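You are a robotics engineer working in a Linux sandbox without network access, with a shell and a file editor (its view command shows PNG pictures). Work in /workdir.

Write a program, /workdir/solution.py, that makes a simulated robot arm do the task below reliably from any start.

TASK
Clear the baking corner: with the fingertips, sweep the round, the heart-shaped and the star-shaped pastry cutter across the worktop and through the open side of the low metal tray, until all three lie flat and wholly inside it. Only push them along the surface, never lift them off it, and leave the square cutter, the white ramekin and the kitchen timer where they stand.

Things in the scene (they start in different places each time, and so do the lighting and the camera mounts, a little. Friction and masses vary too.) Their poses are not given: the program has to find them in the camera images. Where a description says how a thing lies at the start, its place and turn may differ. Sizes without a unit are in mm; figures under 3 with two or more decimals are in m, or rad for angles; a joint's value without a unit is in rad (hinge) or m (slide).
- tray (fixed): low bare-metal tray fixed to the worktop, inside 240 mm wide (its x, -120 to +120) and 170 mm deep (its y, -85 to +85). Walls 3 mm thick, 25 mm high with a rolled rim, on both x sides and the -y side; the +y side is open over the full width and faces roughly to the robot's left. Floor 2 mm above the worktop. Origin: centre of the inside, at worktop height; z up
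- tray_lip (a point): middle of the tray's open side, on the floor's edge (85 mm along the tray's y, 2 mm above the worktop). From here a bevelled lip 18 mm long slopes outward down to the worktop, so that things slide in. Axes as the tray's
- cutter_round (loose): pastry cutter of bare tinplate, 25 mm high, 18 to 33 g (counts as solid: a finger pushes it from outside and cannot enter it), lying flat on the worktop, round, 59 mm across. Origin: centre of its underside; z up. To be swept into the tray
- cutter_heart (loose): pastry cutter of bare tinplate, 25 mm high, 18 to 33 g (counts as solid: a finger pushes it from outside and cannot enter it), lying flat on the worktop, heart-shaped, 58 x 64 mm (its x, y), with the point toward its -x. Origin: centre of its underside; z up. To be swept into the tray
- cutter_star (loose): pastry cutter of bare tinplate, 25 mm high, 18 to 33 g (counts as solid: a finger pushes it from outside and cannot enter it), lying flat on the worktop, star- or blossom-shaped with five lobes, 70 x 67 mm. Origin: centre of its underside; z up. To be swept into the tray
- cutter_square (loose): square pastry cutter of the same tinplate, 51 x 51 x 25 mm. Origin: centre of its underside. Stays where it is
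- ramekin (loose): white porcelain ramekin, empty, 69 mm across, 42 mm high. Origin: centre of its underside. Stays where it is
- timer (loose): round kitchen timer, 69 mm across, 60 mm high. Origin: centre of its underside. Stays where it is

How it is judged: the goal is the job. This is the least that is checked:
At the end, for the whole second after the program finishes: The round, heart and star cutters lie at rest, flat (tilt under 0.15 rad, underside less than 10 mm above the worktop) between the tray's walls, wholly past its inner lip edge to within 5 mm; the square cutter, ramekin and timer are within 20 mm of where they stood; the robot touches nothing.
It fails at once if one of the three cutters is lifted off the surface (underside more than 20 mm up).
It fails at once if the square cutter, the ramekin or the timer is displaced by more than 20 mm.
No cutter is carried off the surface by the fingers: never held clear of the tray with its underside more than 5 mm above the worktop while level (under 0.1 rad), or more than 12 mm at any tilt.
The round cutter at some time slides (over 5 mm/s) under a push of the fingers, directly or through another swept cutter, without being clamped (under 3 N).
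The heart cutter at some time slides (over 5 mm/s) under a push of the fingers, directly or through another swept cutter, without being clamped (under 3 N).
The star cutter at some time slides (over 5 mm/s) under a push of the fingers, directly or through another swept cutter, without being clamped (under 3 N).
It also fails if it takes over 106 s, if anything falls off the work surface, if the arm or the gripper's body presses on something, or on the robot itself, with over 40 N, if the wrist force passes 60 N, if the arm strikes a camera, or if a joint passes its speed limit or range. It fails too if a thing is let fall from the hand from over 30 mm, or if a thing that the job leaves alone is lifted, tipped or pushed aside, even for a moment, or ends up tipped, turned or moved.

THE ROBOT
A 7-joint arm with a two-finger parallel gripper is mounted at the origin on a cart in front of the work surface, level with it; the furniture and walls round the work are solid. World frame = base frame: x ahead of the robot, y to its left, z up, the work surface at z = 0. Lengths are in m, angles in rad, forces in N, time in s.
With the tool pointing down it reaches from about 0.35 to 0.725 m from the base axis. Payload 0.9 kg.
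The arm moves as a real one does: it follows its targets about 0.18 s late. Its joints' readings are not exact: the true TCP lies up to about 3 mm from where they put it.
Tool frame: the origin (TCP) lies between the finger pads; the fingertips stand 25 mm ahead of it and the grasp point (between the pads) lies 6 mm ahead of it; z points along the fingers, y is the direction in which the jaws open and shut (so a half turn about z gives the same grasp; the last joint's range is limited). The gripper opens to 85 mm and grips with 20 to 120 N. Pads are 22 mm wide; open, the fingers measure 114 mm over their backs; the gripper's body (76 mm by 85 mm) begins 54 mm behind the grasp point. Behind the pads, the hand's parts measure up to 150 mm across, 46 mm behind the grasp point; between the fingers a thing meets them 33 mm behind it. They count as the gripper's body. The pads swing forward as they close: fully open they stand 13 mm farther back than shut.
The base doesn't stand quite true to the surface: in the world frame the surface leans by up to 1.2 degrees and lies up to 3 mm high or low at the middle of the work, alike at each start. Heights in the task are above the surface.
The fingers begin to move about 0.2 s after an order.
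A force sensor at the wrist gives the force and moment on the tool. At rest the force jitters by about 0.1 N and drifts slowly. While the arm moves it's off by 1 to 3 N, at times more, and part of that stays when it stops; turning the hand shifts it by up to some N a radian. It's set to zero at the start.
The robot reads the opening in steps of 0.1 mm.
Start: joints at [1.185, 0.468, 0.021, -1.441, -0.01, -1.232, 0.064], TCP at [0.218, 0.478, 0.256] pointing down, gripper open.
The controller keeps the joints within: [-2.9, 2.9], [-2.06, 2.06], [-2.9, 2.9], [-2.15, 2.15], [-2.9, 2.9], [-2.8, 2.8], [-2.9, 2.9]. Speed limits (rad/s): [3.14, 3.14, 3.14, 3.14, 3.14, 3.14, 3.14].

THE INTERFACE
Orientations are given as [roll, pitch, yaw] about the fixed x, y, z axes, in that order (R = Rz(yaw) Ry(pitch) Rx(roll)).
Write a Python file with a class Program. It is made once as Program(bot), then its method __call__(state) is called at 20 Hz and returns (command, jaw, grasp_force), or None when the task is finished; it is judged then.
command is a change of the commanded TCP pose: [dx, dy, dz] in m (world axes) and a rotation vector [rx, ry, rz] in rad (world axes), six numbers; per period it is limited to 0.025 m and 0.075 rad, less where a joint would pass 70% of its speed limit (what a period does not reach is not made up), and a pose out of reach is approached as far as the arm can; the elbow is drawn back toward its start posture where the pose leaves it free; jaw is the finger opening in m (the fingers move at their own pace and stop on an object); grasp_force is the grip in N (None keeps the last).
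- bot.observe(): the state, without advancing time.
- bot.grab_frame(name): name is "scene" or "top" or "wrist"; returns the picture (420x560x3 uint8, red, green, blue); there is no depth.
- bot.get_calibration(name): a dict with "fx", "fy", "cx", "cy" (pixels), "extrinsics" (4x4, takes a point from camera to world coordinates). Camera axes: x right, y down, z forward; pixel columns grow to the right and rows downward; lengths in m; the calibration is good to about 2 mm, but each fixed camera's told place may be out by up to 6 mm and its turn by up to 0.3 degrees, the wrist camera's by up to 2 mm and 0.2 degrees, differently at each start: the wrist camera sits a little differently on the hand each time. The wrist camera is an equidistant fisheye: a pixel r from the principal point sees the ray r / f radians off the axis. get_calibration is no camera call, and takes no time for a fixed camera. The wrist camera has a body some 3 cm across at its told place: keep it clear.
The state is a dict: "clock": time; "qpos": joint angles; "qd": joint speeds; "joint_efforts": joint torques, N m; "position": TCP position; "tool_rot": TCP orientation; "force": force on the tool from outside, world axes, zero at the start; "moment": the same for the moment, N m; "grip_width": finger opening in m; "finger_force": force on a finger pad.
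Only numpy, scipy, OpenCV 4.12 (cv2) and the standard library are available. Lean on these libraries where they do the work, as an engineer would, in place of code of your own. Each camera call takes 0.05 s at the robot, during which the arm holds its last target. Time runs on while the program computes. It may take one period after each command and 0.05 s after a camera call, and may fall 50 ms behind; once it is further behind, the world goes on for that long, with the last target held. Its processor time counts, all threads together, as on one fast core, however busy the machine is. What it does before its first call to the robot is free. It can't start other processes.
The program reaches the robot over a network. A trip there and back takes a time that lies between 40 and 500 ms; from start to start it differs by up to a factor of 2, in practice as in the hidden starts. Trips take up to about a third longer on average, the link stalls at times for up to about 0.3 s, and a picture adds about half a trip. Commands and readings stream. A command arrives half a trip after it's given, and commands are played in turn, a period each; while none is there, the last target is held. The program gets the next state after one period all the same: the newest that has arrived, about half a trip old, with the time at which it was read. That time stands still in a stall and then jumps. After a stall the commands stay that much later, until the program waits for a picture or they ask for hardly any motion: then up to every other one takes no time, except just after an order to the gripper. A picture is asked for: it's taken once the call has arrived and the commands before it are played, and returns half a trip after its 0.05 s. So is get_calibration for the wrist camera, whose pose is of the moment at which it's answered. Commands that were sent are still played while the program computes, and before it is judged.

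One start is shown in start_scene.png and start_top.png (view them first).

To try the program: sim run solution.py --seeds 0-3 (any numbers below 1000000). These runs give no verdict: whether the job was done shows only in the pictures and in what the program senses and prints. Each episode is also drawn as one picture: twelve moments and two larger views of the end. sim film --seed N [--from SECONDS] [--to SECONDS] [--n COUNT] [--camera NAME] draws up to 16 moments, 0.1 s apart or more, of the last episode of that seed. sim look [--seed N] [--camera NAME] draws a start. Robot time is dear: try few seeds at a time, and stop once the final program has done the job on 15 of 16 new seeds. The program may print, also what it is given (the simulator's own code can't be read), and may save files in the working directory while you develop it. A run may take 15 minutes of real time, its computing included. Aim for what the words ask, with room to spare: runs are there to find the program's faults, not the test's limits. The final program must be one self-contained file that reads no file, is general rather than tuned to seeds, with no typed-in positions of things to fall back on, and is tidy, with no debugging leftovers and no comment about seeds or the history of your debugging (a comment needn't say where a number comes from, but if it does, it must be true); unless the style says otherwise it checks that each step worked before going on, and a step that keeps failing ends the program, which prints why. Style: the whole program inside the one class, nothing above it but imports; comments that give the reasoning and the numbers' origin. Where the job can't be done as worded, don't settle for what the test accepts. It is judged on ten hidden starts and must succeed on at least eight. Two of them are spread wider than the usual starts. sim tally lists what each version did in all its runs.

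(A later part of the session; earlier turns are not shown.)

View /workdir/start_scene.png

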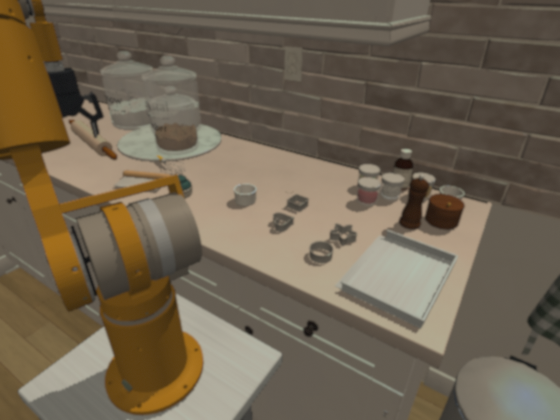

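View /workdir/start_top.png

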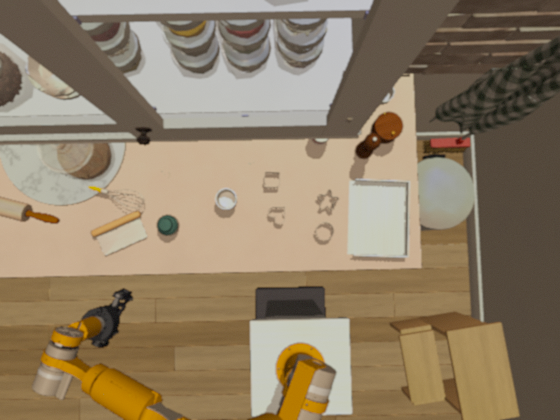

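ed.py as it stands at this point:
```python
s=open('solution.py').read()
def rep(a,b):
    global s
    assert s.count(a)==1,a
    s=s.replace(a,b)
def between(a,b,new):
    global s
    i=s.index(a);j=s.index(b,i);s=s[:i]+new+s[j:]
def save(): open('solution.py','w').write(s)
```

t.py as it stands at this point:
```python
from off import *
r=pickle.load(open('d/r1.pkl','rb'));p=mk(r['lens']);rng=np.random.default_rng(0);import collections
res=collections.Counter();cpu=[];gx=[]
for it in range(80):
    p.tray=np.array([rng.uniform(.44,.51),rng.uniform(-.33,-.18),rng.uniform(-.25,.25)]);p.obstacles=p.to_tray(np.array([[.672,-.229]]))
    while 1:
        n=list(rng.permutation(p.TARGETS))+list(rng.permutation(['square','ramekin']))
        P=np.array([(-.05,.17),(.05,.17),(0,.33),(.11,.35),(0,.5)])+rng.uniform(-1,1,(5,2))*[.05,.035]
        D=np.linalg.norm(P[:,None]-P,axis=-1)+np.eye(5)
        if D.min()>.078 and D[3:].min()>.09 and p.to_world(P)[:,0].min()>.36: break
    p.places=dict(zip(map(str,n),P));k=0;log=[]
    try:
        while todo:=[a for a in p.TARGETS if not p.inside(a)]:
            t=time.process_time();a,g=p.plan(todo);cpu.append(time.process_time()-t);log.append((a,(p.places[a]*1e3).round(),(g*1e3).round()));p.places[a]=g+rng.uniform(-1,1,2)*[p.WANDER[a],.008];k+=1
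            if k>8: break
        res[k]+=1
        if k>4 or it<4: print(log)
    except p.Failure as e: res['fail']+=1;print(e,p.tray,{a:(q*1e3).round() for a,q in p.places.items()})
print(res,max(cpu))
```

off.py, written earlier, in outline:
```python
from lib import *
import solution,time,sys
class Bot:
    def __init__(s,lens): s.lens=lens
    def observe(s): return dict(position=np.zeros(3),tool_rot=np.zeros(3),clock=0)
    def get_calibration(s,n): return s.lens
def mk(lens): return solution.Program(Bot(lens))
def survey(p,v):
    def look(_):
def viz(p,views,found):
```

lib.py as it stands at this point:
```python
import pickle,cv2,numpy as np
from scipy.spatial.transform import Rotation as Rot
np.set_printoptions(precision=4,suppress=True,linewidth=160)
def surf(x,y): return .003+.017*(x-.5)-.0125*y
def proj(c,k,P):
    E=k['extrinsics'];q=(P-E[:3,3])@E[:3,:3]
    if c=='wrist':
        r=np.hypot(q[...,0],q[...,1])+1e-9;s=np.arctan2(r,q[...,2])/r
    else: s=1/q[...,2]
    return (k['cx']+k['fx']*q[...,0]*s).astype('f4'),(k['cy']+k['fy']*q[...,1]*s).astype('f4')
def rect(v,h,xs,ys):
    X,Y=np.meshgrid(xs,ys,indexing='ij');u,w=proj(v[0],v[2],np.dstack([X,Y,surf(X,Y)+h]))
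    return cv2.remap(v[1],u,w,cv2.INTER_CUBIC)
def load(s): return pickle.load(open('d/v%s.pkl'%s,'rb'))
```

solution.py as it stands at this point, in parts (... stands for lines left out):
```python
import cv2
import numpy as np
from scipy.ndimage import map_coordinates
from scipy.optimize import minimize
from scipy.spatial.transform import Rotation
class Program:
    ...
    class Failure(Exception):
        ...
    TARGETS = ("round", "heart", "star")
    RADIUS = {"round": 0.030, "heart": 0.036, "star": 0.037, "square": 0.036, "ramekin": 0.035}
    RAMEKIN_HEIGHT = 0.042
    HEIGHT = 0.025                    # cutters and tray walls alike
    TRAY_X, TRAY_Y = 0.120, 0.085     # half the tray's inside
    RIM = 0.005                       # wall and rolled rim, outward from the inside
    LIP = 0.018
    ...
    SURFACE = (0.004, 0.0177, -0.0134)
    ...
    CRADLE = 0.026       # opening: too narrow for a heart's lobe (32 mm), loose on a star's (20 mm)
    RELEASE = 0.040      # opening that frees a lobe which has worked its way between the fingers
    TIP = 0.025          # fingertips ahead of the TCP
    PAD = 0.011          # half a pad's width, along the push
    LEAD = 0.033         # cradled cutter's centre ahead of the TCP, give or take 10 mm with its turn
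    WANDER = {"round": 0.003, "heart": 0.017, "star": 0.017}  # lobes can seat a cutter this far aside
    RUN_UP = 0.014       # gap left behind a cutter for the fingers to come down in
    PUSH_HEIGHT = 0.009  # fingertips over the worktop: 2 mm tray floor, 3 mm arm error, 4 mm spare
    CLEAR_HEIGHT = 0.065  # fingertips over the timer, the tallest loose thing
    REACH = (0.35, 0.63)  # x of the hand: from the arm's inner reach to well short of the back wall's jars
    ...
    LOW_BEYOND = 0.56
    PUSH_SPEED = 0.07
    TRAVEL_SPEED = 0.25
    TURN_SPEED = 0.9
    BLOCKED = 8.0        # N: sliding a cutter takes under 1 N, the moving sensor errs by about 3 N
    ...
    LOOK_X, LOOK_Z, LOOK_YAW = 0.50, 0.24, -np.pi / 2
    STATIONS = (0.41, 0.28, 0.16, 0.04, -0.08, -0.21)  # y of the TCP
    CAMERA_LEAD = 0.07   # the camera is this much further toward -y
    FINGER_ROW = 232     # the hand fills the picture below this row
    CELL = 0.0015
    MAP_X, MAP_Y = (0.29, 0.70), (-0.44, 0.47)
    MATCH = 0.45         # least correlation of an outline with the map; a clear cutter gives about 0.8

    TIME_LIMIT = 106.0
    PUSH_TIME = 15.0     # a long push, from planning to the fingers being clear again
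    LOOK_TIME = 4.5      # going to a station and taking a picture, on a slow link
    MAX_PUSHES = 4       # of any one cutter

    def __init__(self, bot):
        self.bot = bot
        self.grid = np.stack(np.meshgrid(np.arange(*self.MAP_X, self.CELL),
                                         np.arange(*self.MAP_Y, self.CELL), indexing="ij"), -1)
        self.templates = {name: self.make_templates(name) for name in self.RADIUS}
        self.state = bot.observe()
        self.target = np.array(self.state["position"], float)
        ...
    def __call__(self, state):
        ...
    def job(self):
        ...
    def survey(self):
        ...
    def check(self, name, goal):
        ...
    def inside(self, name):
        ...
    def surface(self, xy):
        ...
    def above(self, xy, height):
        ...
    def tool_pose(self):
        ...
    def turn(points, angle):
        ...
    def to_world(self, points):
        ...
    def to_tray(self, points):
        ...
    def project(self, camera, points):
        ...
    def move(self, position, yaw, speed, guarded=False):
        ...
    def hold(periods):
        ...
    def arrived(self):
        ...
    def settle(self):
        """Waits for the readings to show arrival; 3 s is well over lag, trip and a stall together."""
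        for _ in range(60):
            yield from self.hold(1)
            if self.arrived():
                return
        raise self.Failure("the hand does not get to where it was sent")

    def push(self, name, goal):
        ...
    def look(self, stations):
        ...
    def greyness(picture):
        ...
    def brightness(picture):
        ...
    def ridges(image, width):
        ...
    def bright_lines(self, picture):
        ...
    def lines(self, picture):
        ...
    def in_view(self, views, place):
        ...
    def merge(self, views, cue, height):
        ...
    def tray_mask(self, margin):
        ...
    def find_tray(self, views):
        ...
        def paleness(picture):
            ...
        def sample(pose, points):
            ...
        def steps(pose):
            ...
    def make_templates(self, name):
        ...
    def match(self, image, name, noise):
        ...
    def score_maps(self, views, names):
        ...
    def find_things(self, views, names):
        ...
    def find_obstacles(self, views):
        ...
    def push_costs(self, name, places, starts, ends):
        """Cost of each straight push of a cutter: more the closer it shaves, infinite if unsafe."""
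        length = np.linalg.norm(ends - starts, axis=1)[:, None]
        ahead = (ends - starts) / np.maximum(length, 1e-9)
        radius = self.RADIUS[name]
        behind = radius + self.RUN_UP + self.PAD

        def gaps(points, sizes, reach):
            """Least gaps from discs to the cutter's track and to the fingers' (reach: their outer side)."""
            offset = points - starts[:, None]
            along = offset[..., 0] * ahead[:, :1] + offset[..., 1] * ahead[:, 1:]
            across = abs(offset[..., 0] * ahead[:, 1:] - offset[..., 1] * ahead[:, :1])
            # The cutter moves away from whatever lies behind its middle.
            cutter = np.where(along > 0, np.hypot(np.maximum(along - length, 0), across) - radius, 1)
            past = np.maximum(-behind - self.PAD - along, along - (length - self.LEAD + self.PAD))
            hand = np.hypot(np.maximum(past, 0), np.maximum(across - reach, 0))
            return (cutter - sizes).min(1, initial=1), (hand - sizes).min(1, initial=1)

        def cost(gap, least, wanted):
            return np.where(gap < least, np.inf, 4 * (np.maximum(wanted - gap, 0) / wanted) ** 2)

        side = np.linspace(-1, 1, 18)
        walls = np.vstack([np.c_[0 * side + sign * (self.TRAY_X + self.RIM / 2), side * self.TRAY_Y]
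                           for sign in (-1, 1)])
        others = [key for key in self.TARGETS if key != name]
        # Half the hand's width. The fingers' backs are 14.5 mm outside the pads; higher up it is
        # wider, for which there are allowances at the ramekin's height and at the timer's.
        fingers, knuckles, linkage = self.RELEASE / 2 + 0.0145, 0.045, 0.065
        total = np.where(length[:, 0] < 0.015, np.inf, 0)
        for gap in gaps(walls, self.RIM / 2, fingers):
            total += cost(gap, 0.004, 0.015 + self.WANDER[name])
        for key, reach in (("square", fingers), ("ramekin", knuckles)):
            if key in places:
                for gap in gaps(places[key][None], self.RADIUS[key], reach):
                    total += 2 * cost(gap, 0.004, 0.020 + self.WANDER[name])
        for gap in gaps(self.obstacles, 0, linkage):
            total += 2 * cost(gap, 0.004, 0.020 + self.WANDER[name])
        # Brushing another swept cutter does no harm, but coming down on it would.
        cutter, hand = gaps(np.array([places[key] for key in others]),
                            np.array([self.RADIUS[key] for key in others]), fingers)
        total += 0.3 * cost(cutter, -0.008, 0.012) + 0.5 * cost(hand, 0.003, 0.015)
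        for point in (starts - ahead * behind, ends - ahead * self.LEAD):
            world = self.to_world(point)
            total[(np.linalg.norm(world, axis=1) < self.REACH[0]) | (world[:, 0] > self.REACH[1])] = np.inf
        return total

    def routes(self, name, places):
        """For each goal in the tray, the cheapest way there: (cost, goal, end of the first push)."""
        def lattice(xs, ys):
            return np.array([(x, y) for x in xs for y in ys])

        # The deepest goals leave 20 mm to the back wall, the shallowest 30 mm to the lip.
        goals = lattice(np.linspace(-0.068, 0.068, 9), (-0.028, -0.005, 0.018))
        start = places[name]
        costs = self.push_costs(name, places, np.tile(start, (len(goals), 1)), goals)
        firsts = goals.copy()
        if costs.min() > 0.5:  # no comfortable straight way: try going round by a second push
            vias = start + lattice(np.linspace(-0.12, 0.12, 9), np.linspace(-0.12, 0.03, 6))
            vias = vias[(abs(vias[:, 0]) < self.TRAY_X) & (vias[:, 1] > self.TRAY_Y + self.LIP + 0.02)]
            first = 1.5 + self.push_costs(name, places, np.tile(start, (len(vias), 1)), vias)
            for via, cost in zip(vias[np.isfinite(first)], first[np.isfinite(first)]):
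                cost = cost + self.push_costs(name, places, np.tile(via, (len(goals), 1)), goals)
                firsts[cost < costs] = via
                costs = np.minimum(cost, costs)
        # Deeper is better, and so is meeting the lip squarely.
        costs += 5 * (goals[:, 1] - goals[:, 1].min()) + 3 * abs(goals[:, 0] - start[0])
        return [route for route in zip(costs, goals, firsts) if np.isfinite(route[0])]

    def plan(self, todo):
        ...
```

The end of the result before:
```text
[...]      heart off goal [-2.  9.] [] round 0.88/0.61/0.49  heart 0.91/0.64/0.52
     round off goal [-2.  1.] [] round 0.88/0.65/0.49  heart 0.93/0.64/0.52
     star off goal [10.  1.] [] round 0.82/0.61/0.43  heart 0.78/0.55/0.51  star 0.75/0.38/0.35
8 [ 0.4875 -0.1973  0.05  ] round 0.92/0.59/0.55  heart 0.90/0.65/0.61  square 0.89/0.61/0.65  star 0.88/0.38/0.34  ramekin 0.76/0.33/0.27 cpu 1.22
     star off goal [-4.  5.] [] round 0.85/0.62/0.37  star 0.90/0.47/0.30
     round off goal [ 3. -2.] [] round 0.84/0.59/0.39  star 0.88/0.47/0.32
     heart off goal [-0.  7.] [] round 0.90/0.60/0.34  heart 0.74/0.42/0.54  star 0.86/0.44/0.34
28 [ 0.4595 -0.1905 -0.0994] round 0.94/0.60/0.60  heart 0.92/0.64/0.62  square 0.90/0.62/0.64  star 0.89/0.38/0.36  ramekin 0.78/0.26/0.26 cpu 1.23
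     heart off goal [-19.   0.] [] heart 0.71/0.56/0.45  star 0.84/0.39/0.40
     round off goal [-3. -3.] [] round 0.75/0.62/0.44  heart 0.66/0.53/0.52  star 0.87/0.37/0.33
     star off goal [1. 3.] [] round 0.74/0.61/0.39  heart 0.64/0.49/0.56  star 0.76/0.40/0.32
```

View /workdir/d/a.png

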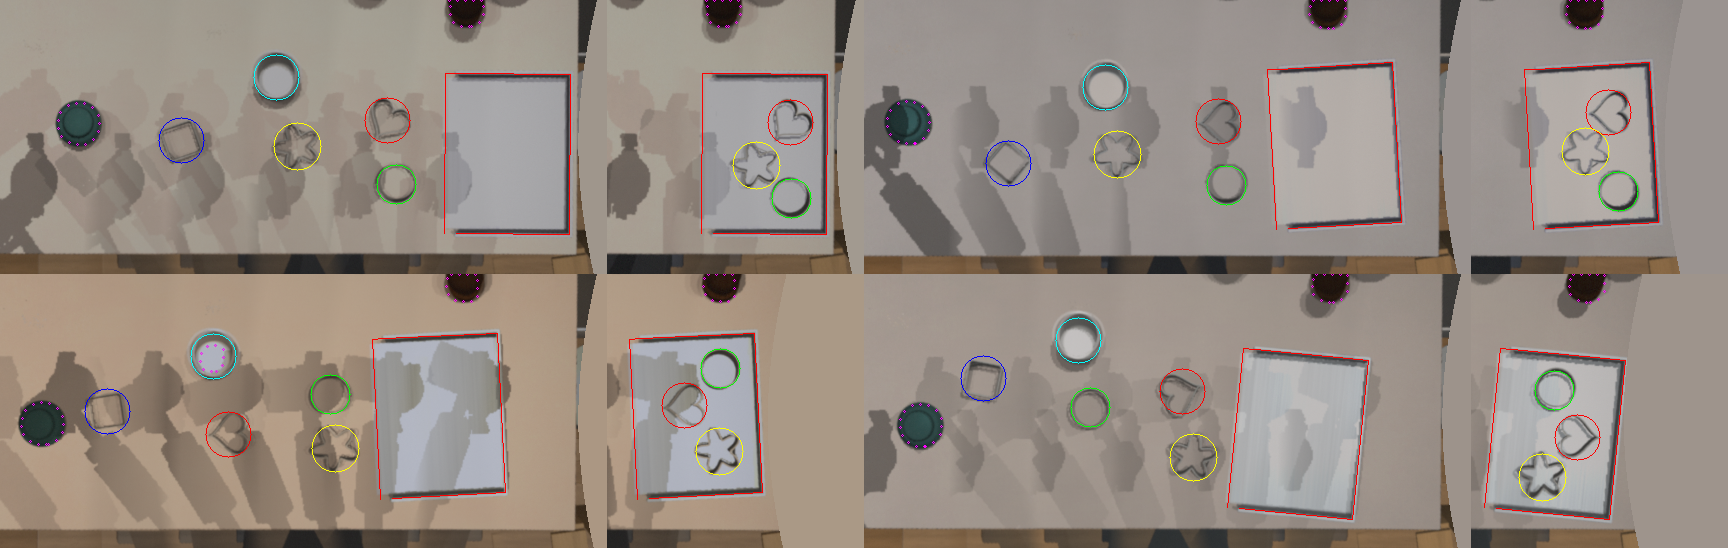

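```bash
cd /workdir; python3 - <<'E'
from ed import *
rep("        if costs.min() > 0.5:  # no comfortable straight way: try going round by a second push","        if costs.min() > self.DETOUR:  # no comfortable straight way: try going round by a second push")
rep("first = 1.5 + self","first = self.DETOUR + self")
rep("    MAX_PUSHES = 4       # of any one cutter\n","    MAX_PUSHES = 4       # of any one cutter\n    DETOUR = 2.0         # cost of an extra push: as bad as passing a wall with a third of the room wanted\n")
rep("cost(cutter, -0.008, 0.012)","cost(cutter, -0.018, 0.012)")
rep('''            beam = sorted(grown, key=lambda node: node[0])[:25]'''.replace("25","50"),'''            # The best are kept for each set of cutters left, or the hardest would always be put off.
            groups = {}
            for node in sorted(grown, key=lambda node: node[0]):
                groups.setdefault(tuple(node[2]), []).append(node)
            beam = sorted((node for group in groups.values() for node in group[:24]), key=lambda node: node[0])''')
save()
E
python3 t.py | tail -8
cat > t2.py <<'E'
from off import *
for s in (0,1,8,11,20,24,25,28,70,78):
    r=pickle.load(open('d/r%d.pkl'%s,'rb'));p=mk(r['lens']);survey(p,r['looks'][0]);log=[];t=time.process_time()
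    while todo:=[a for a in p.TARGETS if not p.inside(a)]:
        a,g=p.plan(todo);log.append((a,(p.places[a]*1e3).round(),(g*1e3).round()));p.places[a]=g
    print(s,*['%s %s>%s'%l for l in log],round(time.process_time()-t,2))
E
python3 t2.py
cat solution.py devtail.py > dev.py; cat >> dev.py <<'E'
    n=0
    def push(s,name,goal):
        s.n+=1; a=s.places[name]
        if s.n==1: goal=a+(goal-a)*(a[1]-.095)/(a[1]-goal[1])
        if s.n==4: goal=a+(goal-a)*.1
        yield from super().push(name,goal)
E
sim run dev.py --seeds 23
```

```text
[('round', array([-31., 181.]), array([ 68., -28.])), ('star', array([-36., 346.]), array([-51., -28.])), ('heart', array([ 69., 162.]), array([17., 18.]))]
[('round', array([ -7., 166.]), array([ 68., -28.])), ('heart', array([ 95., 170.]), array([-51., -28.])), ('star', array([ -7., 338.]), array([17., 18.]))]
[('star', array([-99., 195.]), array([ 51., -28.])), ('round', array([ 98., 202.]), array([-68., -28.])), ('heart', array([-35., 363.]), array([-95., 363.])), ('heart', array([-97., 370.]), array([-17.,  18.]))]
[('heart', array([  8., 181.]), array([-51., -28.])), ('star', array([-23., 344.]), array([ 51., -28.])), ('round', array([-99., 161.]), array([ 0., 18.]))]
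no safe push for ['star'] [ 0.5098 -0.2774 -0.1645] {'round': array([-49., -31.]), 'star': array([ 99., 200.]), 'heart': array([ 25., -23.]), 'ramekin': array([130., 325.]), 'square': array([-19., 515.])}
no safe push for ['round'] [ 0.4949 -0.2455 -0.2277] {'heart': array([ 47., -30.]), 'round': array([ 85., 185.]), 'star': array([-44., -23.]), 'square': array([133., 383.]), 'ramekin': array([ 40., 516.])}
no safe push for ['heart'] [ 0.443  -0.3147  0.0564] {'round': array([ 70., -31.]), 'star': array([-68., -30.]), 'heart': array([-85., 346.]), 'ramekin': array([158., 344.]), 'square': array([ -8., 476.])}
Counter({3: 67, 4: 10, 'fail': 3}) 1.6247716700000012
0 heart [-44. 194.]>[-51. -28.] round [ 47. 196.]>[ 68. -28.] star [ 13. 321.]>[17. 18.] 0.87
1 star [ 48. 145.]>[ 51. -28.] round [-50. 167.]>[-68. -28.] heart [ -7. 338.]>[-17.  18.] 1.92
8 star [-41. 166.]>[-51. -28.] round [ 41. 169.]>[ 68. -28.] heart [-12. 325.]>[17. 18.] 1.24
11 star [ 50. 176.]>[ 51. -28.] heart [-50. 197.]>[-51. -28.] round [  6. 325.]>[ 0. 18.] 1.24
20 star [-51. 145.]>[-51. -28.] round [ 49. 168.]>[ 68. -28.] heart [ -7. 323.]>[17. 18.] 1.1
24 heart [ 48. 189.]>[-17. -28.] round [-48. 175.]>[-68.  18.] star [  8. 324.]>[51. 18.] 0.86
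25 star [-54. 155.]>[-51. -28.] round [ 40. 154.]>[ 68. -28.] heart [ -8. 337.]>[17. 18.] 0.91
28 heart [ 46. 188.]>[ 17. -28.] star [-51. 162.]>[-51.  18.] round [  8. 323.]>[68. 18.] 0.75
70 heart [ 50. 154.]>[ 51. -28.] star [-42. 169.]>[-51. -28.] round [-13. 322.]>[ 0. 18.] 1.28
78 heart [ 47. 181.]>[ 51. -28.] round [-50. 175.]>[-68. -28.] star [  6. 335.]>[-17.  18.] 0.81
seed 23: ran (86.23 s, 5.9 s of it while the program computed)
  peaks (forces smoothed over 0.04 s; joint_speed as a share of its limit): {'wrist_N': 1.06, 'joint_speed': 0.23}
  printed:
    t=13.8 {'round': [-15.0, 329.0], 'heart': [-45.0, 191.0], 'square': [117.0, 348.0], 'ramekin': [38.0, 505.0], 'star': [51.0, 171.0]} -> star [ 51. -28.] cpu 1.12
    t=26.7 {'round': [-15.0, 329.0], 'heart': [-45.0, 191.0], 'square': [117.0, 348.0], 'ramekin': [38.0, 505.0], 'star': [54.0, 100.0]} -> heart [-51. -28.] cpu 1.05
    t=40.3 {'round': [-15.0, 329.0], 'heart': [-48.0, -24.0], 'square': [117.0, 348.0], 'ramekin': [38.0, 505.0], 'star': [54.0, 102.0]} -> star [ 51. -28.] cpu 0.21
    t=52.2 {'round': [-15.0, 329.0], 'heart': [-48.0, -24.0], 'square': [117.0, 348.0], 'ramekin': [38.0, 505.0], 'star': [50.0, -24.0]} -> round [ 0. 18.] cpu 0.00
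    A cutter is not where it should be after pushing the round; searching the worktop.
    t=70.4 {'round': [-14.0, 296.0], 'heart': [-48.0, -26.0], 'square': [117.0, 348.0], 'ramekin': [38.0, 505.0], 'star': [50.0, -24.0]} -> round [ 0. 18.] cpu 0.00
    Done. In the tray's frame, mm: round at [-0. 16.], heart at [-48. -26.], star at [ 50. -24.]
seed 23 drawn, picture: /workdir/pics/film_20_23.png
1 run
```

```bash
cd /workdir; cp solution.py s.bak; sed -i 's/group\[:24\]/group[:200]/' solution.py; python3 t2.py; sed -i 's/group\[:200\]/group[:60]/' solution.py; python3 t2.py;  python3 t.py | tail -1
```

```text
0 heart [-44. 194.]>[-51. -28.] round [ 47. 196.]>[ 68. -28.] star [ 13. 321.]>[17. 18.] 3.81
1 star [ 48. 145.]>[ 51. -28.] round [-50. 167.]>[-68. -28.] heart [ -7. 338.]>[-17.  18.] 4.08
8 star [-41. 166.]>[-51. -28.] round [ 41. 169.]>[ 68. -28.] heart [-12. 325.]>[17. 18.] 4.29
11 star [ 50. 176.]>[ 51. -28.] heart [-50. 197.]>[-51. -28.] round [  6. 325.]>[ 0. 18.] 4.99
20 star [-51. 145.]>[-51. -28.] round [ 49. 168.]>[ 68. -28.] heart [ -7. 323.]>[17. 18.] 4.95
24 heart [ 48. 189.]>[-17. -28.] round [-48. 175.]>[-68.  18.] star [  8. 324.]>[51. 18.] 3.36
25 star [-54. 155.]>[-51. -28.] round [ 40. 154.]>[ 68. -28.] heart [ -8. 337.]>[17. 18.] 3.63
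28 heart [ 46. 188.]>[ 17. -28.] star [-51. 162.]>[-51.  18.] round [  8. 323.]>[68. 18.] 2.81
70 heart [ 50. 154.]>[ 51. -28.] star [-42. 169.]>[-51. -28.] round [-13. 322.]>[ 0. 18.] 4.25
78 heart [ 47. 181.]>[ 51. -28.] round [-50. 175.]>[-68. -28.] star [  6. 335.]>[-17.  18.] 3.56
0 heart [-44. 194.]>[-51. -28.] round [ 47. 196.]>[ 68. -28.] star [ 13. 321.]>[17. 18.] 1.48
1 star [ 48. 145.]>[ 51. -28.] round [-50. 167.]>[-68. -28.] heart [ -7. 338.]>[-17.  18.] 1.81
8 star [-41. 166.]>[-51. -28.] round [ 41. 169.]>[ 68. -28.] heart [-12. 325.]>[17. 18.] 1.72
11 star [ 50. 176.]>[ 51. -28.] heart [-50. 197.]>[-51. -28.] round [  6. 325.]>[ 0. 18.] 1.96
20 star [-51. 145.]>[-51. -28.] round [ 49. 168.]>[ 68. -28.] heart [ -7. 323.]>[17. 18.] 1.8
24 heart [ 48. 189.]>[-17. -28.] round [-48. 175.]>[-68.  18.] star [  8. 324.]>[51. 18.] 1.52
25 star [-54. 155.]>[-51. -28.] round [ 40. 154.]>[ 68. -28.] heart [ -8. 337.]>[17. 18.] 1.59
28 heart [ 46. 188.]>[ 17. -28.] star [-51. 162.]>[-51.  18.] round [  8. 323.]>[68. 18.] 1.49
70 heart [ 50. 154.]>[ 51. -28.] star [-42. 169.]>[-51. -28.] round [-13. 322.]>[ 0. 18.] 2.26
78 heart [ 47. 181.]>[ 51. -28.] round [-50. 175.]>[-68. -28.] star [  6. 335.]>[-17.  18.] 1.6
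Counter({3: 69, 4: 9, 'fail': 2}) 2.5007279849999975
```

```bash
cd /workdir; sed -i 's/group\[:60\]/group[:30]/; s/cost of an extra push: as bad as passing a wall with a third of the room wanted/cost of an extra push: about that of passing a wall with a third of the room wanted/; s/3 s is well over lag/5 s is well over lag/; s/for _ in range(60):/for _ in range(100):/' solution.py
python3 -c "
from lib import *
import glob
L=[l for f in glob.glob('d/r*.pkl') for l in pickle.load(open(f,'rb'))['log']]
q=np.array([l[5] for l in L]);P=np.array([l[1] for l in L]);print(q.min(0),q.max(0));r=np.hypot(P[:,0],P[:,1]);i=r.argmin();print(r[i],P[i],q[i], max(l[3] for l in L))"; cat solution.py; awk 'length>112' solution.py
```

```text
[-0.5713  0.4259 -0.3132 -2.028  -0.0669 -1.4319  0.0644] [ 1.1854  0.9016  0.067  -0.9078  0.199  -0.496   2.2526]
0.41031034295674024 [ 0.4034 -0.0748  0.0388] [-0.0467  0.6177 -0.0877 -2.0275  0.1026 -0.5012  1.3794] 0.25068833733023643
import cv2
import numpy as np
from scipy.ndimage import map_coordinates
from scipy.optimize import minimize
from scipy.spatial.transform import Rotation


class Program:
    """Sweeps three pastry cutters into the tray, one straight push at a time.

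    Seeing: the wrist camera photographs the worktop from a row of stations and the pictures are
    merged into a map. Worktop, tray and cutters differ in tint, and shade hardly changes a tint, so
    the map shows the things and not their shadows. The cutters' outlines are matched against it.
    Pushing: the jaws stand part open, so the two fingertips cradle a cutter from behind and it
    does not slip off sideways. The jaws never close on anything.
    Checking: after every push the cutter is found again and the rest is planned anew.
    """

    class Failure(Exception):
        """A step that did not work and cannot be tried again."""

    # Things, from the task's sizes. RADIUS is that of the circle round each thing.
    TARGETS = ("round", "heart", "star")
    RADIUS = {"round": 0.030, "heart": 0.036, "star": 0.037, "square": 0.036, "ramekin": 0.035}
    RAMEKIN_HEIGHT = 0.042
    HEIGHT = 0.025                    # cutters and tray walls alike
    TRAY_X, TRAY_Y = 0.120, 0.085     # half the tray's inside
    RIM = 0.005                       # wall and rolled rim, outward from the inside
    LIP = 0.018

    # The worktop's height at x = 0.5, y = 0 and its slopes along x and y. The base stands alike at
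    # each start; the plane was measured by touching down with the fingertips at five places.
    SURFACE = (0.004, 0.0177, -0.0134)

    # Hand.
    CRADLE = 0.026       # opening: too narrow for a heart's lobe (32 mm), loose on a star's (20 mm)
    RELEASE = 0.040      # opening that frees a lobe which has worked its way between the fingers
    TIP = 0.025          # fingertips ahead of the TCP
    PAD = 0.011          # half a pad's width, along the push
    LEAD = 0.033         # cradled cutter's centre ahead of the TCP, give or take 10 mm with its turn
    WANDER = {"round": 0.003, "heart": 0.017, "star": 0.017}  # lobes can seat a cutter this far aside
    RUN_UP = 0.014       # gap left behind a cutter for the fingers to come down in
    PUSH_HEIGHT = 0.009  # fingertips over the worktop: 2 mm tray floor, 3 mm arm error, 4 mm spare
    CLEAR_HEIGHT = 0.065  # fingertips over the timer, the tallest loose thing
    REACH = (0.35, 0.63)  # x of the hand: from the arm's inner reach to well short of the back wall's jars
    # The wall cupboard begins at x = 0.62, z = 0.46 and the wrist's top is 0.31 above the TCP (both
    # measured in the fixed cameras), so beyond this x the hand stays down at its clear height.
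    LOW_BEYOND = 0.56
    PUSH_SPEED = 0.07
    TRAVEL_SPEED = 0.25
    TURN_SPEED = 0.9
    BLOCKED = 8.0        # N: sliding a cutter takes under 1 N, the moving sensor errs by about 3 N

    # Looking. From this height a picture covers some 0.25 m along y and the whole work along x.
    LOOK_X, LOOK_Z, LOOK_YAW = 0.50, 0.24, -np.pi / 2
    STATIONS = (0.41, 0.28, 0.16, 0.04, -0.08, -0.21)  # y of the TCP
    CAMERA_LEAD = 0.07   # the camera is this much further toward -y
    FINGER_ROW = 232     # the hand fills the picture below this row
    CELL = 0.0015
    MAP_X, MAP_Y = (0.29, 0.70), (-0.44, 0.47)
    MATCH = 0.45         # least correlation of an outline with the map; a clear cutter gives about 0.8

    TIME_LIMIT = 106.0
    PUSH_TIME = 15.0     # a long push, from planning to the fingers being clear again
    LOOK_TIME = 4.5      # going to a station and taking a picture, on a slow link
    MAX_PUSHES = 4       # of any one cutter
    DETOUR = 2.0         # cost of an extra push: about that of passing a wall with a third of the room wanted

    def __init__(self, bot):
        self.bot = bot
        self.grid = np.stack(np.meshgrid(np.arange(*self.MAP_X, self.CELL),
                                         np.arange(*self.MAP_Y, self.CELL), indexing="ij"), -1)
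        self.templates = {name: self.make_templates(name) for name in self.RADIUS}
        self.state = bot.observe()
        self.target = np.array(self.state["position"], float)
        self.target_rot = Rotation.from_euler("xyz", self.state["tool_rot"])
        self.lens = bot.get_calibration("wrist")
        self.mount = np.linalg.inv(self.tool_pose()) @ self.lens["extrinsics"]
        self.jaw = self.CRADLE
        self.steps = self.job()

    def __call__(self, state):
        self.state = state
        try:
            return next(self.steps), self.jaw, 20.0
        except StopIteration:
            return None

    # ------------------------------------------------------------------ the job

    def job(self):
        """Yields one command per period. Every way out leaves the hand clear of all things."""
        try:
            yield from self.survey()
            pushes = dict.fromkeys(self.TARGETS, 0)
            while todo := [name for name in self.TARGETS if not self.inside(name)]:
                if self.state["clock"] > self.TIME_LIMIT - self.PUSH_TIME:
                    raise self.Failure(f"no time left for {todo}")
                name, goal = self.plan(todo)
                pushes[name] += 1
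                if pushes[name] > self.MAX_PUSHES:
                    raise self.Failure(f"the {name} cutter is not in after {self.MAX_PUSHES} pushes")
                yield from self.push(name, goal)
                yield from self.check(name, goal)
            print("Done. In the tray's frame, mm:", ", ".join(
                f"{name} at {np.round(1000 * self.places[name])}" for name in self.TARGETS))
        except self.Failure as failure:
            print(f"Stopped: {failure}.")

    def survey(self):
        """Finds the tray, the cutters and whatever else stands on the worktop."""
        views = yield from self.look(self.STATIONS)
        self.find_tray(views)
        # Toward the tray's back and short of the arm's reach the map nears the worktop's edges.
        self.on_worktop = (self.to_tray(self.grid)[..., 1] > -0.06) & (self.grid[..., 0] > self.REACH[0] - 0.025)
        # The square cutter and the ramekin may stand beyond the map, where the hand never goes.
        self.places = {}
        if missing := set(self.find_things(views, list(self.RADIUS))) & set(self.TARGETS):
            raise self.Failure(f"cannot find the cutters {sorted(missing)}")
        self.find_obstacles(views)

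    def check(self, name, goal):
        """Finds the pushed cutter and its neighbours again: near the goal, or failing that anywhere."""
        self.places[name] = goal
        station = self.to_world(goal)[1] + self.CAMERA_LEAD
        views = yield from self.look((station, station + 0.12))
        near = [key for key in self.TARGETS if self.in_view(views, self.places[key])]
        if self.find_things(views, near):
            print(f"A cutter is not where it should be after pushing the {name}; searching the worktop.")
            views += yield from self.look(self.STATIONS[2:])
            if missing := self.find_things(views, self.TARGETS):
                raise self.Failure(f"lost sight of the cutters {missing}")

    def inside(self, name):
        """Whether the whole cutter is between the walls and 8 mm or more past the lip."""
        x, y = self.places[name]
        return abs(x) < self.TRAY_X and -self.TRAY_Y < y < self.TRAY_Y - self.RADIUS[name] - 0.008

    # ------------------------------------------------------------------ frames

    def surface(self, xy):
        level, slope_x, slope_y = self.SURFACE
        return level + slope_x * (xy[..., 0] - 0.5) + slope_y * xy[..., 1]

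    def above(self, xy, height):
        """World points at a height over the worktop."""
        return np.concatenate([xy, (self.surface(xy) + height)[..., None]], -1)

    def tool_pose(self):
        pose = np.eye(4)
        pose[:3, :3] = Rotation.from_euler("xyz", self.state["tool_rot"]).as_matrix()
        pose[:3, 3] = self.state["position"]
        return pose

    @staticmethod
    def turn(points, angle):
        c, s = np.cos(angle), np.sin(angle)
        return points @ np.array([[c, s], [-s, c]])

    def to_world(self, points):
        return self.turn(points, self.tray[2]) + self.tray[:2]

    def to_tray(self, points):
        return self.turn(points - self.tray[:2], -self.tray[2])

    def project(self, camera, points):
        """Columns and rows of world points in the equidistant fisheye."""
        p = (points - camera[:3, 3]) @ camera[:3, :3]
        off_axis = np.hypot(p[..., 0], p[..., 1]) + 1e-9
        scale = np.arctan2(off_axis, p[..., 2]) / off_axis
        return ((self.lens["cx"] + self.lens["fx"] * p[..., 0] * scale).astype(np.float32),
                (self.lens["cy"] + self.lens["fy"] * p[..., 1] * scale).astype(np.float32))

    # ------------------------------------------------------------------ moving

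    def move(self, position, yaw, speed, guarded=False):
        """A straight move with soft ends, tool down. Returns False if a guarded move met a force."""
        rotation = Rotation.from_euler("xyz", [np.pi, 0, yaw])
        change = np.r_[position - self.target, (rotation * self.target_rot.inv()).as_rotvec()]
        seconds = max(np.linalg.norm(change[:3]) / speed, np.linalg.norm(change[3:]) / self.TURN_SPEED)
        shares = np.convolve(np.ones(int(seconds * 20) + 1), np.hanning(9)[1:-1])
        force = np.array(self.state["force"])
        for share in shares / shares.sum():
            if guarded and np.linalg.norm(self.state["force"] - force) > self.BLOCKED:
                return False
            self.target = self.target + share * change[:3]
            self.target_rot = Rotation.from_rotvec(share * change[3:]) * self.target_rot
            yield share * change
        return True

    @staticmethod
    def hold(periods):
        """Lets the arm, which follows 0.18 s late, catch up with its target."""
        for _ in range(periods):
            yield np.zeros(6)

    def arrived(self):
        """Whether the arm and the jaws are where they were sent."""
        return (np.linalg.norm(self.state["position"] - self.target) < 0.003
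                and abs(self.state["grip_width"] - self.jaw) < 0.003)

    def settle(self):
        """Waits for the readings to show arrival; 5 s is well over lag, trip and a stall together."""
        for _ in range(100):
            yield from self.hold(1)
            if self.arrived():
                return
        raise self.Failure("the hand does not get to where it was sent")

    def push(self, name, goal):
        """Comes down behind a cutter, slides it straight to the goal, backs off and rises."""
        start, end = self.to_world(self.places[name]), self.to_world(goal)
        ahead = (end - start) / np.linalg.norm(end - start)
        # Of the two yaws that put the jaws across the push, the one within the last joint's range.
        yaw = (np.arctan2(ahead[1], ahead[0]) + 0.75 * np.pi) % np.pi - 0.75 * np.pi
        landing = start - ahead * (self.RADIUS[name] + self.RUN_UP + self.PAD)
        low, high = self.TIP + self.PUSH_HEIGHT, self.TIP + self.CLEAR_HEIGHT

        if landing[0] > self.LOW_BEYOND:
            yield from self.move(self.above(np.r_[self.LOW_BEYOND, landing[1]], high), yaw, self.TRAVEL_SPEED)
        yield from self.move(self.above(landing, high), yaw, self.TRAVEL_SPEED)
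        yield from self.settle()
        free = yield from self.move(self.above(landing, low), yaw, self.PUSH_SPEED, guarded=True)
        if free:
            yield from self.hold(3)
            free = yield from self.move(self.above(end - ahead * self.LEAD, low), yaw,
                                        self.PUSH_SPEED, guarded=True)
            # Opening up and backing out keeps the fingers from dragging the cutter back or up.
            self.jaw = self.RELEASE
            if free:
                yield from self.hold(12)
            back = min(0.030, np.linalg.norm(self.target[:2] - landing))
            yield from self.move(self.above(self.target[:2] - ahead * back, low), yaw, self.PUSH_SPEED)
            yield from self.hold(3)
        if not free:
            print(f"The fingers met resistance at the {name} cutter; looking again.")
        yield from self.move(self.above(self.target[:2], high), yaw, self.TRAVEL_SPEED)
        if self.target[0] > self.LOW_BEYOND:
            yield from self.move(np.r_[self.LOW_BEYOND, self.target[1:]], yaw, self.TRAVEL_SPEED)
        self.jaw = self.CRADLE

    def look(self, stations):
        """Takes a picture at each station, nearer end first. Returns (picture, camera pose) pairs."""
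        views = []
        if abs(stations[-1] - self.target[1]) < abs(stations[0] - self.target[1]):
            stations = stations[::-1]
        for y in stations:
            if self.state["clock"] > self.TIME_LIMIT - self.LOOK_TIME:
                raise self.Failure("no time left to look at the result")
            yield from self.move(np.array([self.LOOK_X, y, self.LOOK_Z]), self.LOOK_YAW, self.TRAVEL_SPEED)
            # The joint readings give the camera's pose only once the arm has come to rest.
            yield from self.settle()
            yield from self.hold(3)
            picture = self.bot.grab_frame("wrist")
            self.state = self.bot.observe()
            views.append((picture, self.tool_pose() @ self.mount))
        return views

    # ------------------------------------------------------------------ seeing

    @staticmethod
    def greyness(picture):
        """Log of blue over red: low on the warm worktop, higher on the cutters, highest on the tray."""
        colour = cv2.GaussianBlur(picture.astype(np.float32), (0, 0), 1.0) + 1
        return np.log(colour[..., 2] / colour[..., 0])

    @staticmethod
    def brightness(picture):
        return np.log(cv2.GaussianBlur(picture.astype(np.float32).mean(2), (0, 0), 0.6) + 4)

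    @staticmethod
    def ridges(image, width):
        """What stands above its surroundings and is thinner than width. A shadow's edge is no ridge."""
        kernel = cv2.getStructuringElement(cv2.MORPH_ELLIPSE, (width, width))
        return cv2.morphologyEx(image, cv2.MORPH_TOPHAT, kernel)

    def bright_lines(self, picture):
        """Lit rims, from 0 to 1."""
        return np.minimum(self.ridges(self.brightness(picture), 7) / 0.2, 1)

    def lines(self, picture):
        """Lit rims and the dark walls under them, from 0 to 1."""
        return (self.bright_lines(picture) + np.minimum(self.ridges(-self.brightness(picture), 7) / 0.2, 1)) / 2

    def in_view(self, views, place):
        """Whether a cutter at this place shows whole (35 pixels each way) in one of the pictures."""
        point = self.above(self.to_world(place), self.HEIGHT)
< truncated lines 290-295 >
...otal = weights = 0
        for picture, camera in views:
            col, row = self.project(camera, points)
            border = np.minimum(np.minimum(col, picture.shape[1] - 1 - col),
                                np.minimum(row, self.FINGER_ROW - row))
            # A view from straight above smears upright walls least, so it counts most.
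            slant = ((self.grid - camera[:2, 3]) ** 2).sum(-1) / 0.15 ** 2
            weight = np.clip(border / 20, 0, 1) / (1 + slant) ** 2
            total = total + weight * cv2.remap(cue(picture), col, row, cv2.INTER_LINEAR)
            weights = weights + weight
        merged = (total / np.maximum(weights, 1e-9)).astype(np.float32)
        return np.where(weights > 0, merged, np.median(merged[weights > 0]))

    def tray_mask(self, margin):
        """Map cells on the tray with its lip, grown by a margin."""
        x, y = np.moveaxis(self.to_tray(self.grid), -1, 0)
        return ((abs(x) < self.TRAY_X + self.RIM + margin)
                & (y < self.TRAY_Y + self.LIP + margin) & (-y < self.TRAY_Y + self.RIM + margin))

    def find_tray(self, views):
        """Sets the tray's pose: x, y, yaw."""
        worktop = np.median(self.merge(views, self.brightness, 0))

        def paleness(picture):
            # Where the light is so strong that the tray's colour clips, it is still the brighter.
            return self.greyness(picture) + 0.5 * np.clip(self.brightness(picture) - worktop, 0, 0.15)

        pale = self.merge(views, paleness, self.HEIGHT / 2)
        pale = np.clip(pale - np.median(pale), 0, 0.25)

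        # Roughly: a pale slab with worktop beside and before it, on a coarse map with room at its edges.
        shrink, half = 3, 40
        coarse = np.pad(cv2.blur(pale, (shrink, shrink))[::shrink, ::shrink], half)
        span = np.arange(-half, half + 1) * shrink * self.CELL
        window = np.stack(np.meshgrid(span, span, indexing="ij"), -1)
        side, mouth = self.TRAY_X + self.RIM, self.TRAY_Y + self.LIP
        best = -np.inf
        for yaw in np.radians(np.arange(-36, 37, 3)):
            x, y = np.moveaxis(self.turn(window, -yaw), -1, 0)
            beyond = np.maximum(abs(x) - side, y - mouth)
            band = np.where(y > -self.TRAY_Y, (abs(beyond) < 0.02) * -np.sign(beyond), 0)
            scores = cv2.matchTemplate(coarse, band.astype(np.float32), cv2.TM_CCORR)
            _, score, _, (j, i) = cv2.minMaxLoc(scores)
            if score > best:
                best, rough = score, np.r_[self.grid[i * shrink, j * shrink], yaw]

        # Finely: the two side rims and the lip's foot, each at its own height, seen from above.
        # The back rim is left out, since it may show against the grey beyond the worktop's end.
        picture, camera = min(views, key=lambda view: abs(view[1][1, 3] - rough[1] - self.TRAY_Y / 2))
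        image = cv2.GaussianBlur(paleness(picture), (0, 0), 1.5)
        along = np.linspace(-0.85, 0.85, 40)
        edges = np.array([np.c_[0 * along - side, along * self.TRAY_Y],
                          np.c_[0 * along + side, along * self.TRAY_Y],
                          np.c_[along * self.TRAY_X, 0 * along + mouth]])
        outward = 0.003 * np.array([[-1, 0], [1, 0], [0, 1]])[:, None]
        heights = np.array([self.HEIGHT, self.HEIGHT, 0])[:, None]

        def sample(pose, points):
            col, row = self.project(camera, self.above(self.turn(points, pose[2]) + pose[:2], heights))
            return map_coordinates(image, [row, col], order=1, mode="nearest")

        def steps(pose):
            return np.minimum(sample(pose, edges - outward) - sample(pose, edges + outward), 0.25)

        simplex = rough + np.vstack([np.zeros(3), np.diag([0.005, 0.005, 0.03])])
        self.tray = minimize(lambda pose: -steps(pose).mean(), rough, method="Nelder-Mead",
                             options={"initial_simplex": simplex}).x
        # The lip and at least one rim must show a step well above the pictures' noise (about 0.01).
        left, right, lip = np.median(steps(self.tray), 1)
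        if min(lip, max(left, right)) < 0.02:
            raise self.Failure("cannot find the tray")

    def make_templates(self, name):
        """Soft drawings of a thing's outline at each of its distinct turns."""
        t = np.linspace(0, 2 * np.pi, 240, endpoint=False)
        circle = np.c_[np.cos(t), np.sin(t)]
        if name == "round":
            outline, turns = 0.0285 * circle, [0]
        elif name == "ramekin":
            outline, turns = 0.033 * circle, [0]
        elif name == "star":
            outline, turns = (0.0255 + 0.0095 * np.cos(5 * t))[:, None] * circle, range(0, 72, 6)
        elif name == "square":
            outline, turns = 0.0245 * circle / np.linalg.norm(circle, 12, 1)[:, None], range(0, 90, 6)
        else:  # the classic heart curve, 29 by 32 units, centred on its bounding box
            x = 13 * np.cos(t) - 5 * np.cos(2 * t) - 2 * np.cos(3 * t) - np.cos(4 * t) + 2.5
            outline, turns = 0.00193 * np.c_[x, 16 * np.sin(t) ** 3], range(0, 360, 8)
        half = round(0.042 / self.CELL)
        templates = []
        for degrees in turns:
            cells = self.turn(outline, np.radians(degrees))[:, ::-1] / self.CELL + half
            drawing = np.zeros((2 * half + 1,) * 2, np.uint8)
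            cv2.polylines(drawing, [np.int32(np.round(cells * 16))], True, 255, 1, cv2.LINE_AA, 4)
            drawing = cv2.GaussianBlur(drawing.astype(np.float32), (0, 0), 0.002 / self.CELL)
            drawing -= drawing.mean()
            templates.append(drawing / np.linalg.norm(drawing))
        return templates

    def match(self, image, name, noise):
        """For each map cell, how well the thing's outline fits there at its best turn."""
        size = self.templates[name][0].shape
        padded = np.pad(image, size[0] // 2)
        fit = np.max([cv2.matchTemplate(padded, template, cv2.TM_CCORR)
                      for template in self.templates[name]], 0)
        # Normalised correlation, with a floor under the variance so that blank places score nothing.
        square, mean = (cv2.blur(power, size, borderType=cv2.BORDER_CONSTANT) for power in (image ** 2, image))
        return fit / (size[0] * np.sqrt(square - mean ** 2 + noise ** 2))

    def score_maps(self, views, names):
        """For each named thing, a map of how much each place looks like it."""
        grey = self.merge(views, self.greyness, self.HEIGHT / 2)
        greyer, warmer = self.ridges(grey, 11), self.ridges(-grey, 11)
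        lines = self.merge(views, self.lines, 0.8 * self.HEIGHT)
        floor, worktop = self.tray_mask(-0.010), ~self.tray_mask(0.006) & self.on_worktop
        # Tinplate is greyer than the worktop and warmer than the tray. Strong light can wash out
        # or reverse the second, so on the tray two more cues are tried, each with its noise level.
        cues = (greyer * worktop + warmer * floor, 0.003), (greyer * floor, 0.003), (lines * floor, 0.05)
        scores = {}
        for name in names:
            if name == "ramekin":
                rims = self.merge(views, self.bright_lines, self.RAMEKIN_HEIGHT)
                scores[name] = self.match(rims * worktop, name, 0.05)
            else:
                scores[name] = np.max([self.match(cue, name, noise) for cue, noise in cues], 0)
        return scores

    def find_things(self, views, names):
        """Updates the named things' places, in the tray's frame. Returns the names not found."""
        cells = self.to_tray(self.grid)
        scores = self.score_maps(views, names)
        for name in scores.keys() & self.places.keys():  # a near tie goes to the expected place
            scores[name] -= np.minimum(2 * np.linalg.norm(cells - self.places[name], axis=-1), 0.1)

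        # The surest match claims its place first; two things' centres are never within 45 mm.
        taken = [place for name, place in self.places.items() if name not in names]
        while scores:
            for place in taken:
                for score in scores.values():
                    score[np.linalg.norm(cells - place, axis=-1) < 0.045] = 0
            name = max(scores, key=lambda key: scores[key].max())
            if scores[name].max() < self.MATCH:
                break
            self.places[name] = cells.reshape(-1, 2)[scores.pop(name).argmax()]
            taken = [self.places[name]]
        return list(scores)

    def find_obstacles(self, views):
        """Points round the strongly coloured things: the timer, and the pepper mill by the tray."""
        grey = self.merge(views, self.greyness, self.HEIGHT)
        # The threshold is well above the cutters' and the shadows' difference from the worktop.
        solid = (abs(grey - np.median(grey)) > 0.3) & self.on_worktop & ~self.tray_mask(0.012)
        solid = cv2.morphologyEx(solid.astype(np.uint8), cv2.MORPH_OPEN, np.ones((9, 9), np.uint8))
        contours, _ = cv2.findContours(solid, cv2.RETR_EXTERNAL, cv2.CHAIN_APPROX_NONE)
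        outline = np.vstack([np.empty((0, 2), int)] + [contour[::8, 0] for contour in contours])
        self.obstacles = self.to_tray(self.grid[outline[:, 1], outline[:, 0]])

    # ------------------------------------------------------------------ planning, in the tray's frame

    def push_costs(self, name, places, starts, ends):
        """Cost of each straight push of a cutter: more the closer it shaves, infinite if unsafe."""
        length = np.linalg.norm(ends - starts, axis=1)[:, None]
        ahead = (ends - starts) / np.maximum(length, 1e-9)
        radius = self.RADIUS[name]
        behind = radius + self.RUN_UP + self.PAD

        def gaps(points, sizes, reach):
            """Least gaps from discs to the cutter's track and to the fingers' (reach: their outer side)."""
            offset = points - starts[:, None]
            along = offset[..., 0] * ahead[:, :1] + offset[..., 1] * ahead[:, 1:]
            across = abs(offset[..., 0] * ahead[:, 1:] - offset[..., 1] * ahead[:, :1])
            # The cutter moves away from whatever lies behind its middle.
            cutter = np.where(along > 0, np.hypot(np.maximum(along - length, 0), across) - radius, 1)
            past = np.maximum(-behind - self.PAD - along, along - (length - self.LEAD + self.PAD))
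            hand = np.hypot(np.maximum(past, 0), np.maximum(across - reach, 0))
            return (cutter - sizes).min(1, initial=1), (hand - sizes).min(1, initial=1)

        def cost(gap, least, wanted):
            return np.where(gap < least, np.inf, 4 * (np.maximum(wanted - gap, 0) / wanted) ** 2)

        side = np.linspace(-1, 1, 18)
        walls = np.vstack([np.c_[0 * side + sign * (self.TRAY_X + self.RIM / 2), side * self.TRAY_Y]
                           for sign in (-1, 1)])
        others = [key for key in self.TARGETS if key != name]
        # Half the hand's width. The fingers' backs are 14.5 mm outside the pads; higher up it is
        # wider, for which there are allowances at the ramekin's height and at the timer's.
        fingers, knuckles, linkage = self.RELEASE / 2 + 0.0145, 0.045, 0.065
        total = np.where(length[:, 0] < 0.015, np.inf, 0)
        for gap in gaps(walls, self.RIM / 2, fingers):
            total += cost(gap, 0.004, 0.015 + self.WANDER[name])
        for key, reach in (("square", fingers), ("ramekin", knuckles)):
            if key in places:
                for gap in gaps(places[key][None], self.RADIUS[key], reach):
                    total += 2 * cost(gap, 0.004, 0.020 + self.WANDER[name])
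        for gap in gaps(self.obstacles, 0, linkage):
            total += 2 * cost(gap, 0.004, 0.020 + self.WANDER[name])
        # Brushing another swept cutter does no harm, but coming down on it would.
        cutter, hand = gaps(np.array([places[key] for key in others]),
                            np.array([self.RADIUS[key] for key in others]), fingers)
        total += 0.3 * cost(cutter, -0.018, 0.012) + 0.5 * cost(hand, 0.003, 0.015)
        for point in (starts - ahead * behind, ends - ahead * self.LEAD):
            world = self.to_world(point)
            total[(np.linalg.norm(world, axis=1) < self.REACH[0]) | (world[:, 0] > self.REACH[1])] = np.inf
        return total

    def routes(self, name, places):
        """For each goal in the tray, the cheapest way there: (cost, goal, end of the first push)."""
        def lattice(xs, ys):
            return np.array([(x, y) for x in xs for y in ys])

        # The deepest goals leave 20 mm to the back wall, the shallowest 30 mm to the lip.
        goals = lattice(np.linspace(-0.068, 0.068, 9), (-0.028, -0.005, 0.018))
        start = places[name]
        costs = self.push_costs(name, places, np.tile(start, (len(goals), 1)), goals)
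        firsts = goals.copy()
        if costs.min() > self.DETOUR:  # no comfortable straight way: try going round by a second push
            vias = start + lattice(np.linspace(-0.12, 0.12, 9), np.linspace(-0.12, 0.03, 6))
            vias = vias[(abs(vias[:, 0]) < self.TRAY_X) & (vias[:, 1] > self.TRAY_Y + self.LIP + 0.02)]
            first = self.DETOUR + self.push_costs(name, places, np.tile(start, (len(vias), 1)), vias)
            for via, cost in zip(vias[np.isfinite(first)], first[np.isfinite(first)]):
                cost = cost + self.push_costs(name, places, np.tile(via, (len(goals), 1)), goals)
                firsts[cost < costs] = via
                costs = np.minimum(cost, costs)
        # Deeper is better, and so is meeting the lip squarely.
        costs += 5 * (goals[:, 1] - goals[:, 1].min()) + 3 * abs(goals[:, 0] - start[0])
        return [route for route in zip(costs, goals, firsts) if np.isfinite(route[0])]

    def plan(self, todo):
        """Beam search over the order and the goals, so that each cutter leaves room for the next.

        Returns the first push: the cutter's name and where to push it.
        """
        beam = [(0.0, self.places, todo, None)]
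        for _ in todo:
            grown = [(so_far + cost, {**places, name: goal}, [key for key in left if key != name],
                      opening or (name, first))
                     for so_far, places, left, opening in beam
                     for name in left
                     for cost, goal, first in self.routes(name, places)]
            if not grown:
                break
            # The best are kept for each set of cutters left, or the hardest would always be put off.
            groups = {}
            for node in sorted(grown, key=lambda node: node[0]):
                groups.setdefault(tuple(node[2]), []).append(node)
            beam = sorted((node for group in groups.values() for node in group[:30]), key=lambda node: node[0])
        if beam[0][3] is None:
            raise self.Failure(f"no safe push for {todo}")
        return beam[0][3]
        self.on_worktop = (self.to_tray(self.grid)[..., 1] > -0.06) & (self.grid[..., 0] > self.REACH[0] - 0.025)
```

```bash
cd /workdir; python3 -c "
from lib import *
import glob
L=[l for f in glob.glob('d/r*.pkl') for l in pickle.load(open(f,'rb'))['log']]
q=np.array([l[5] for l in L]);P=np.array([l[1] for l in L]);A=np.c_[np.ones(len(P)),(P**2).sum(1),P[:,2]];c=np.linalg.lstsq(A,np.cos(q[:,3]),rcond=None)[0]
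print(np.std(A@c-np.cos(q[:,3])))
for z in(.035,.095):print(z,np.sqrt((np.cos(2.15)-c[0]-c[2]*z)/c[1]-z*z))"
python3 - <<'E'
from ed import *
between("    def settle(self)","    def push(",'''    def travel(self, position, yaw):
        """Moves through free air and waits until the readings show that the hand is there."""
        for _ in range(3):
            yield from self.move(position, yaw, self.TRAVEL_SPEED)
            for _ in range(60):  # 3 s: well over the arm's lag, a trip and a stall together
                yield from self.hold(1)
                if self.arrived():
                    return
            # The controller does not make up what it cuts from a command: go on from the readings.
            self.take_readings_as_target()
        raise self.Failure("the hand does not get to where it was sent")

''')
rep('''        self.target = np.array(self.state["position"], float)
        self.target_rot = Rotation.from_euler("xyz", self.state["tool_rot"])
''','''        self.take_readings_as_target()
''')
rep("    def move(self",'''    def take_readings_as_target(self):
        self.target = np.array(self.state["position"], float)
        self.target_rot = Rotation.from_euler("xyz", self.state["tool_rot"])

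    def move(self''')
rep('''        yield from self.move(self.above(landing, high), yaw, self.TRAVEL_SPEED)
        yield from self.settle()
''','''        yield from self.travel(self.above(landing, high), yaw)
''')
rep('''            yield from self.move(np.array([self.LOOK_X, y, self.LOOK_Z]), self.LOOK_YAW, self.TRAVEL_SPEED)
            # The joint readings give the camera's pose only once the arm has come to rest.
            yield from self.settle()
''','''            yield from self.travel(np.array([self.LOOK_X, y, self.LOOK_Z]), self.LOOK_YAW)
            # The joint readings give the camera's pose only once the arm has come to rest.
''')
rep('''        self.on_worktop = (self.to_tray(self.grid)[..., 1] > -0.06) & (self.grid[..., 0] > self.REACH[0] - 0.025)''','''        self.on_worktop = ((self.to_tray(self.grid)[..., 1] > -0.06)
                           & (self.grid[..., 0] > self.REACH[0] - 0.025))''')
rep('''Every way out leaves the hand clear of all things."""''','''It only ever ends with the hand raised."""''')
rep('''merged into a map. Worktop, tray and cutters differ in tint, and shade hardly changes a tint, so
    the map shows the things and not their shadows. The cutters' outlines are matched against it.''','''merged into a map. Worktop, tray and cutters differ in tint, which shade changes little, so a
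    cutter shows as a thin ridge of tint even in shadow. Its outline is matched against the map.''')
save()
E
md5sum solution.py; sim run solution.py --seeds 1000-1007
```

```text
0.01508198385153512
0.035 0.37802212546173647
0.095 0.3623074789937849
019c2c43138f650c765abe07a3747916  solution.py
seed 1000: ran (57.23 s, 3.74 s of it while the program computed)
  peaks (forces smoothed over 0.04 s; joint_speed as a share of its limit): {'wrist_N': 0.96, 'joint_speed': 0.23}
  printed:
    Done. In the tray's frame, mm: round at [-2. 14.], heart at [ 52. -22.], star at [-48. -38.]
seed 1001: ran (61.43 s, 3.82 s of it while the program computed)
  peaks (forces smoothed over 0.04 s; joint_speed as a share of its limit): {'wrist_N': 0.98, 'joint_speed': 0.23}
  printed:
    Done. In the tray's frame, mm: round at [16. 15.], heart at [ 64. -29.], star at [-46. -29.]
seed 1002: ran (56.14 s, 3.63 s of it while the program computed)
  peaks (forces smoothed over 0.04 s; joint_speed as a share of its limit): {'wrist_N': 1.01, 'joint_speed': 0.23}
  printed:
    Done. In the tray's frame, mm: round at [ 70. -31.], heart at [-46. -24.], star at [19. 12.]
seed 1003: ran (56.21 s, 3.37 s of it while the program computed)
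  peaks (forces smoothed over 0.04 s; joint_speed as a share of its limit): {'wrist_N': 1.0, 'joint_speed': 0.23}
  printed:
    Done. In the tray's frame, mm: round at [ 70. -31.], heart at [17. 20.], star at [-56. -36.]
seed 1004: ran (62.47 s, 3.49 s of it while the program computed)
  peaks (forces smoothed over 0.04 s; joint_speed as a share of its limit): {'wrist_N': 0.98, 'joint_speed': 0.23}
  printed:
    Done. In the tray's frame, mm: round at [-71. -29.], heart at [-19.  26.], star at [ 46. -35.]
seed 1005: ran (61.68 s, 3.78 s of it while the program computed)
  peaks (forces smoothed over 0.04 s; joint_speed as a share of its limit): {'wrist_N': 1.0, 'joint_speed': 0.23}
  printed:
    Done. In the tray's frame, mm: round at [-19.  14.], heart at [ 44. -29.], star at [-58. -36.]
seed 1006: ran (62.4 s, 3.93 s of it while the program computed)
  peaks (forces smoothed over 0.04 s; joint_speed as a share of its limit): {'wrist_N': 0.99, 'joint_speed': 0.23}
  printed:
    Done. In the tray's frame, mm: round at [ 52. -32.], heart at [-57. -36.], star at [ 2. 11.]
seed 1007: ran (60.84 s, 2.98 s of it while the program computed)
  peaks (forces smoothed over 0.04 s; joint_speed as a share of its limit): {'wrist_N': 0.97, 'joint_speed': 0.23}
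  printed:
    Done. In the tray's frame, mm: round at [-70. -31.], heart at [-32.  20.], star at [ 49. -35.]
seed 1000 drawn, picture: /workdir/pics/film_28_1000.png
seed 1001 drawn, picture: /workdir/pics/film_28_1001.png
seed 1002 drawn, picture: /workdir/pics/film_28_1002.png
seed 1003 drawn, picture: /workdir/pics/film_28_1003.png
seed 1004 drawn, picture: /workdir/pics/film_28_1004.png
seed 1005 drawn, picture: /workdir/pics/film_28_1005.png
seed 1006 drawn, picture: /workdir/pics/film_28_1006.png
seed 1007 drawn, picture: /workdir/pics/film_28_1007.png
8 run
```

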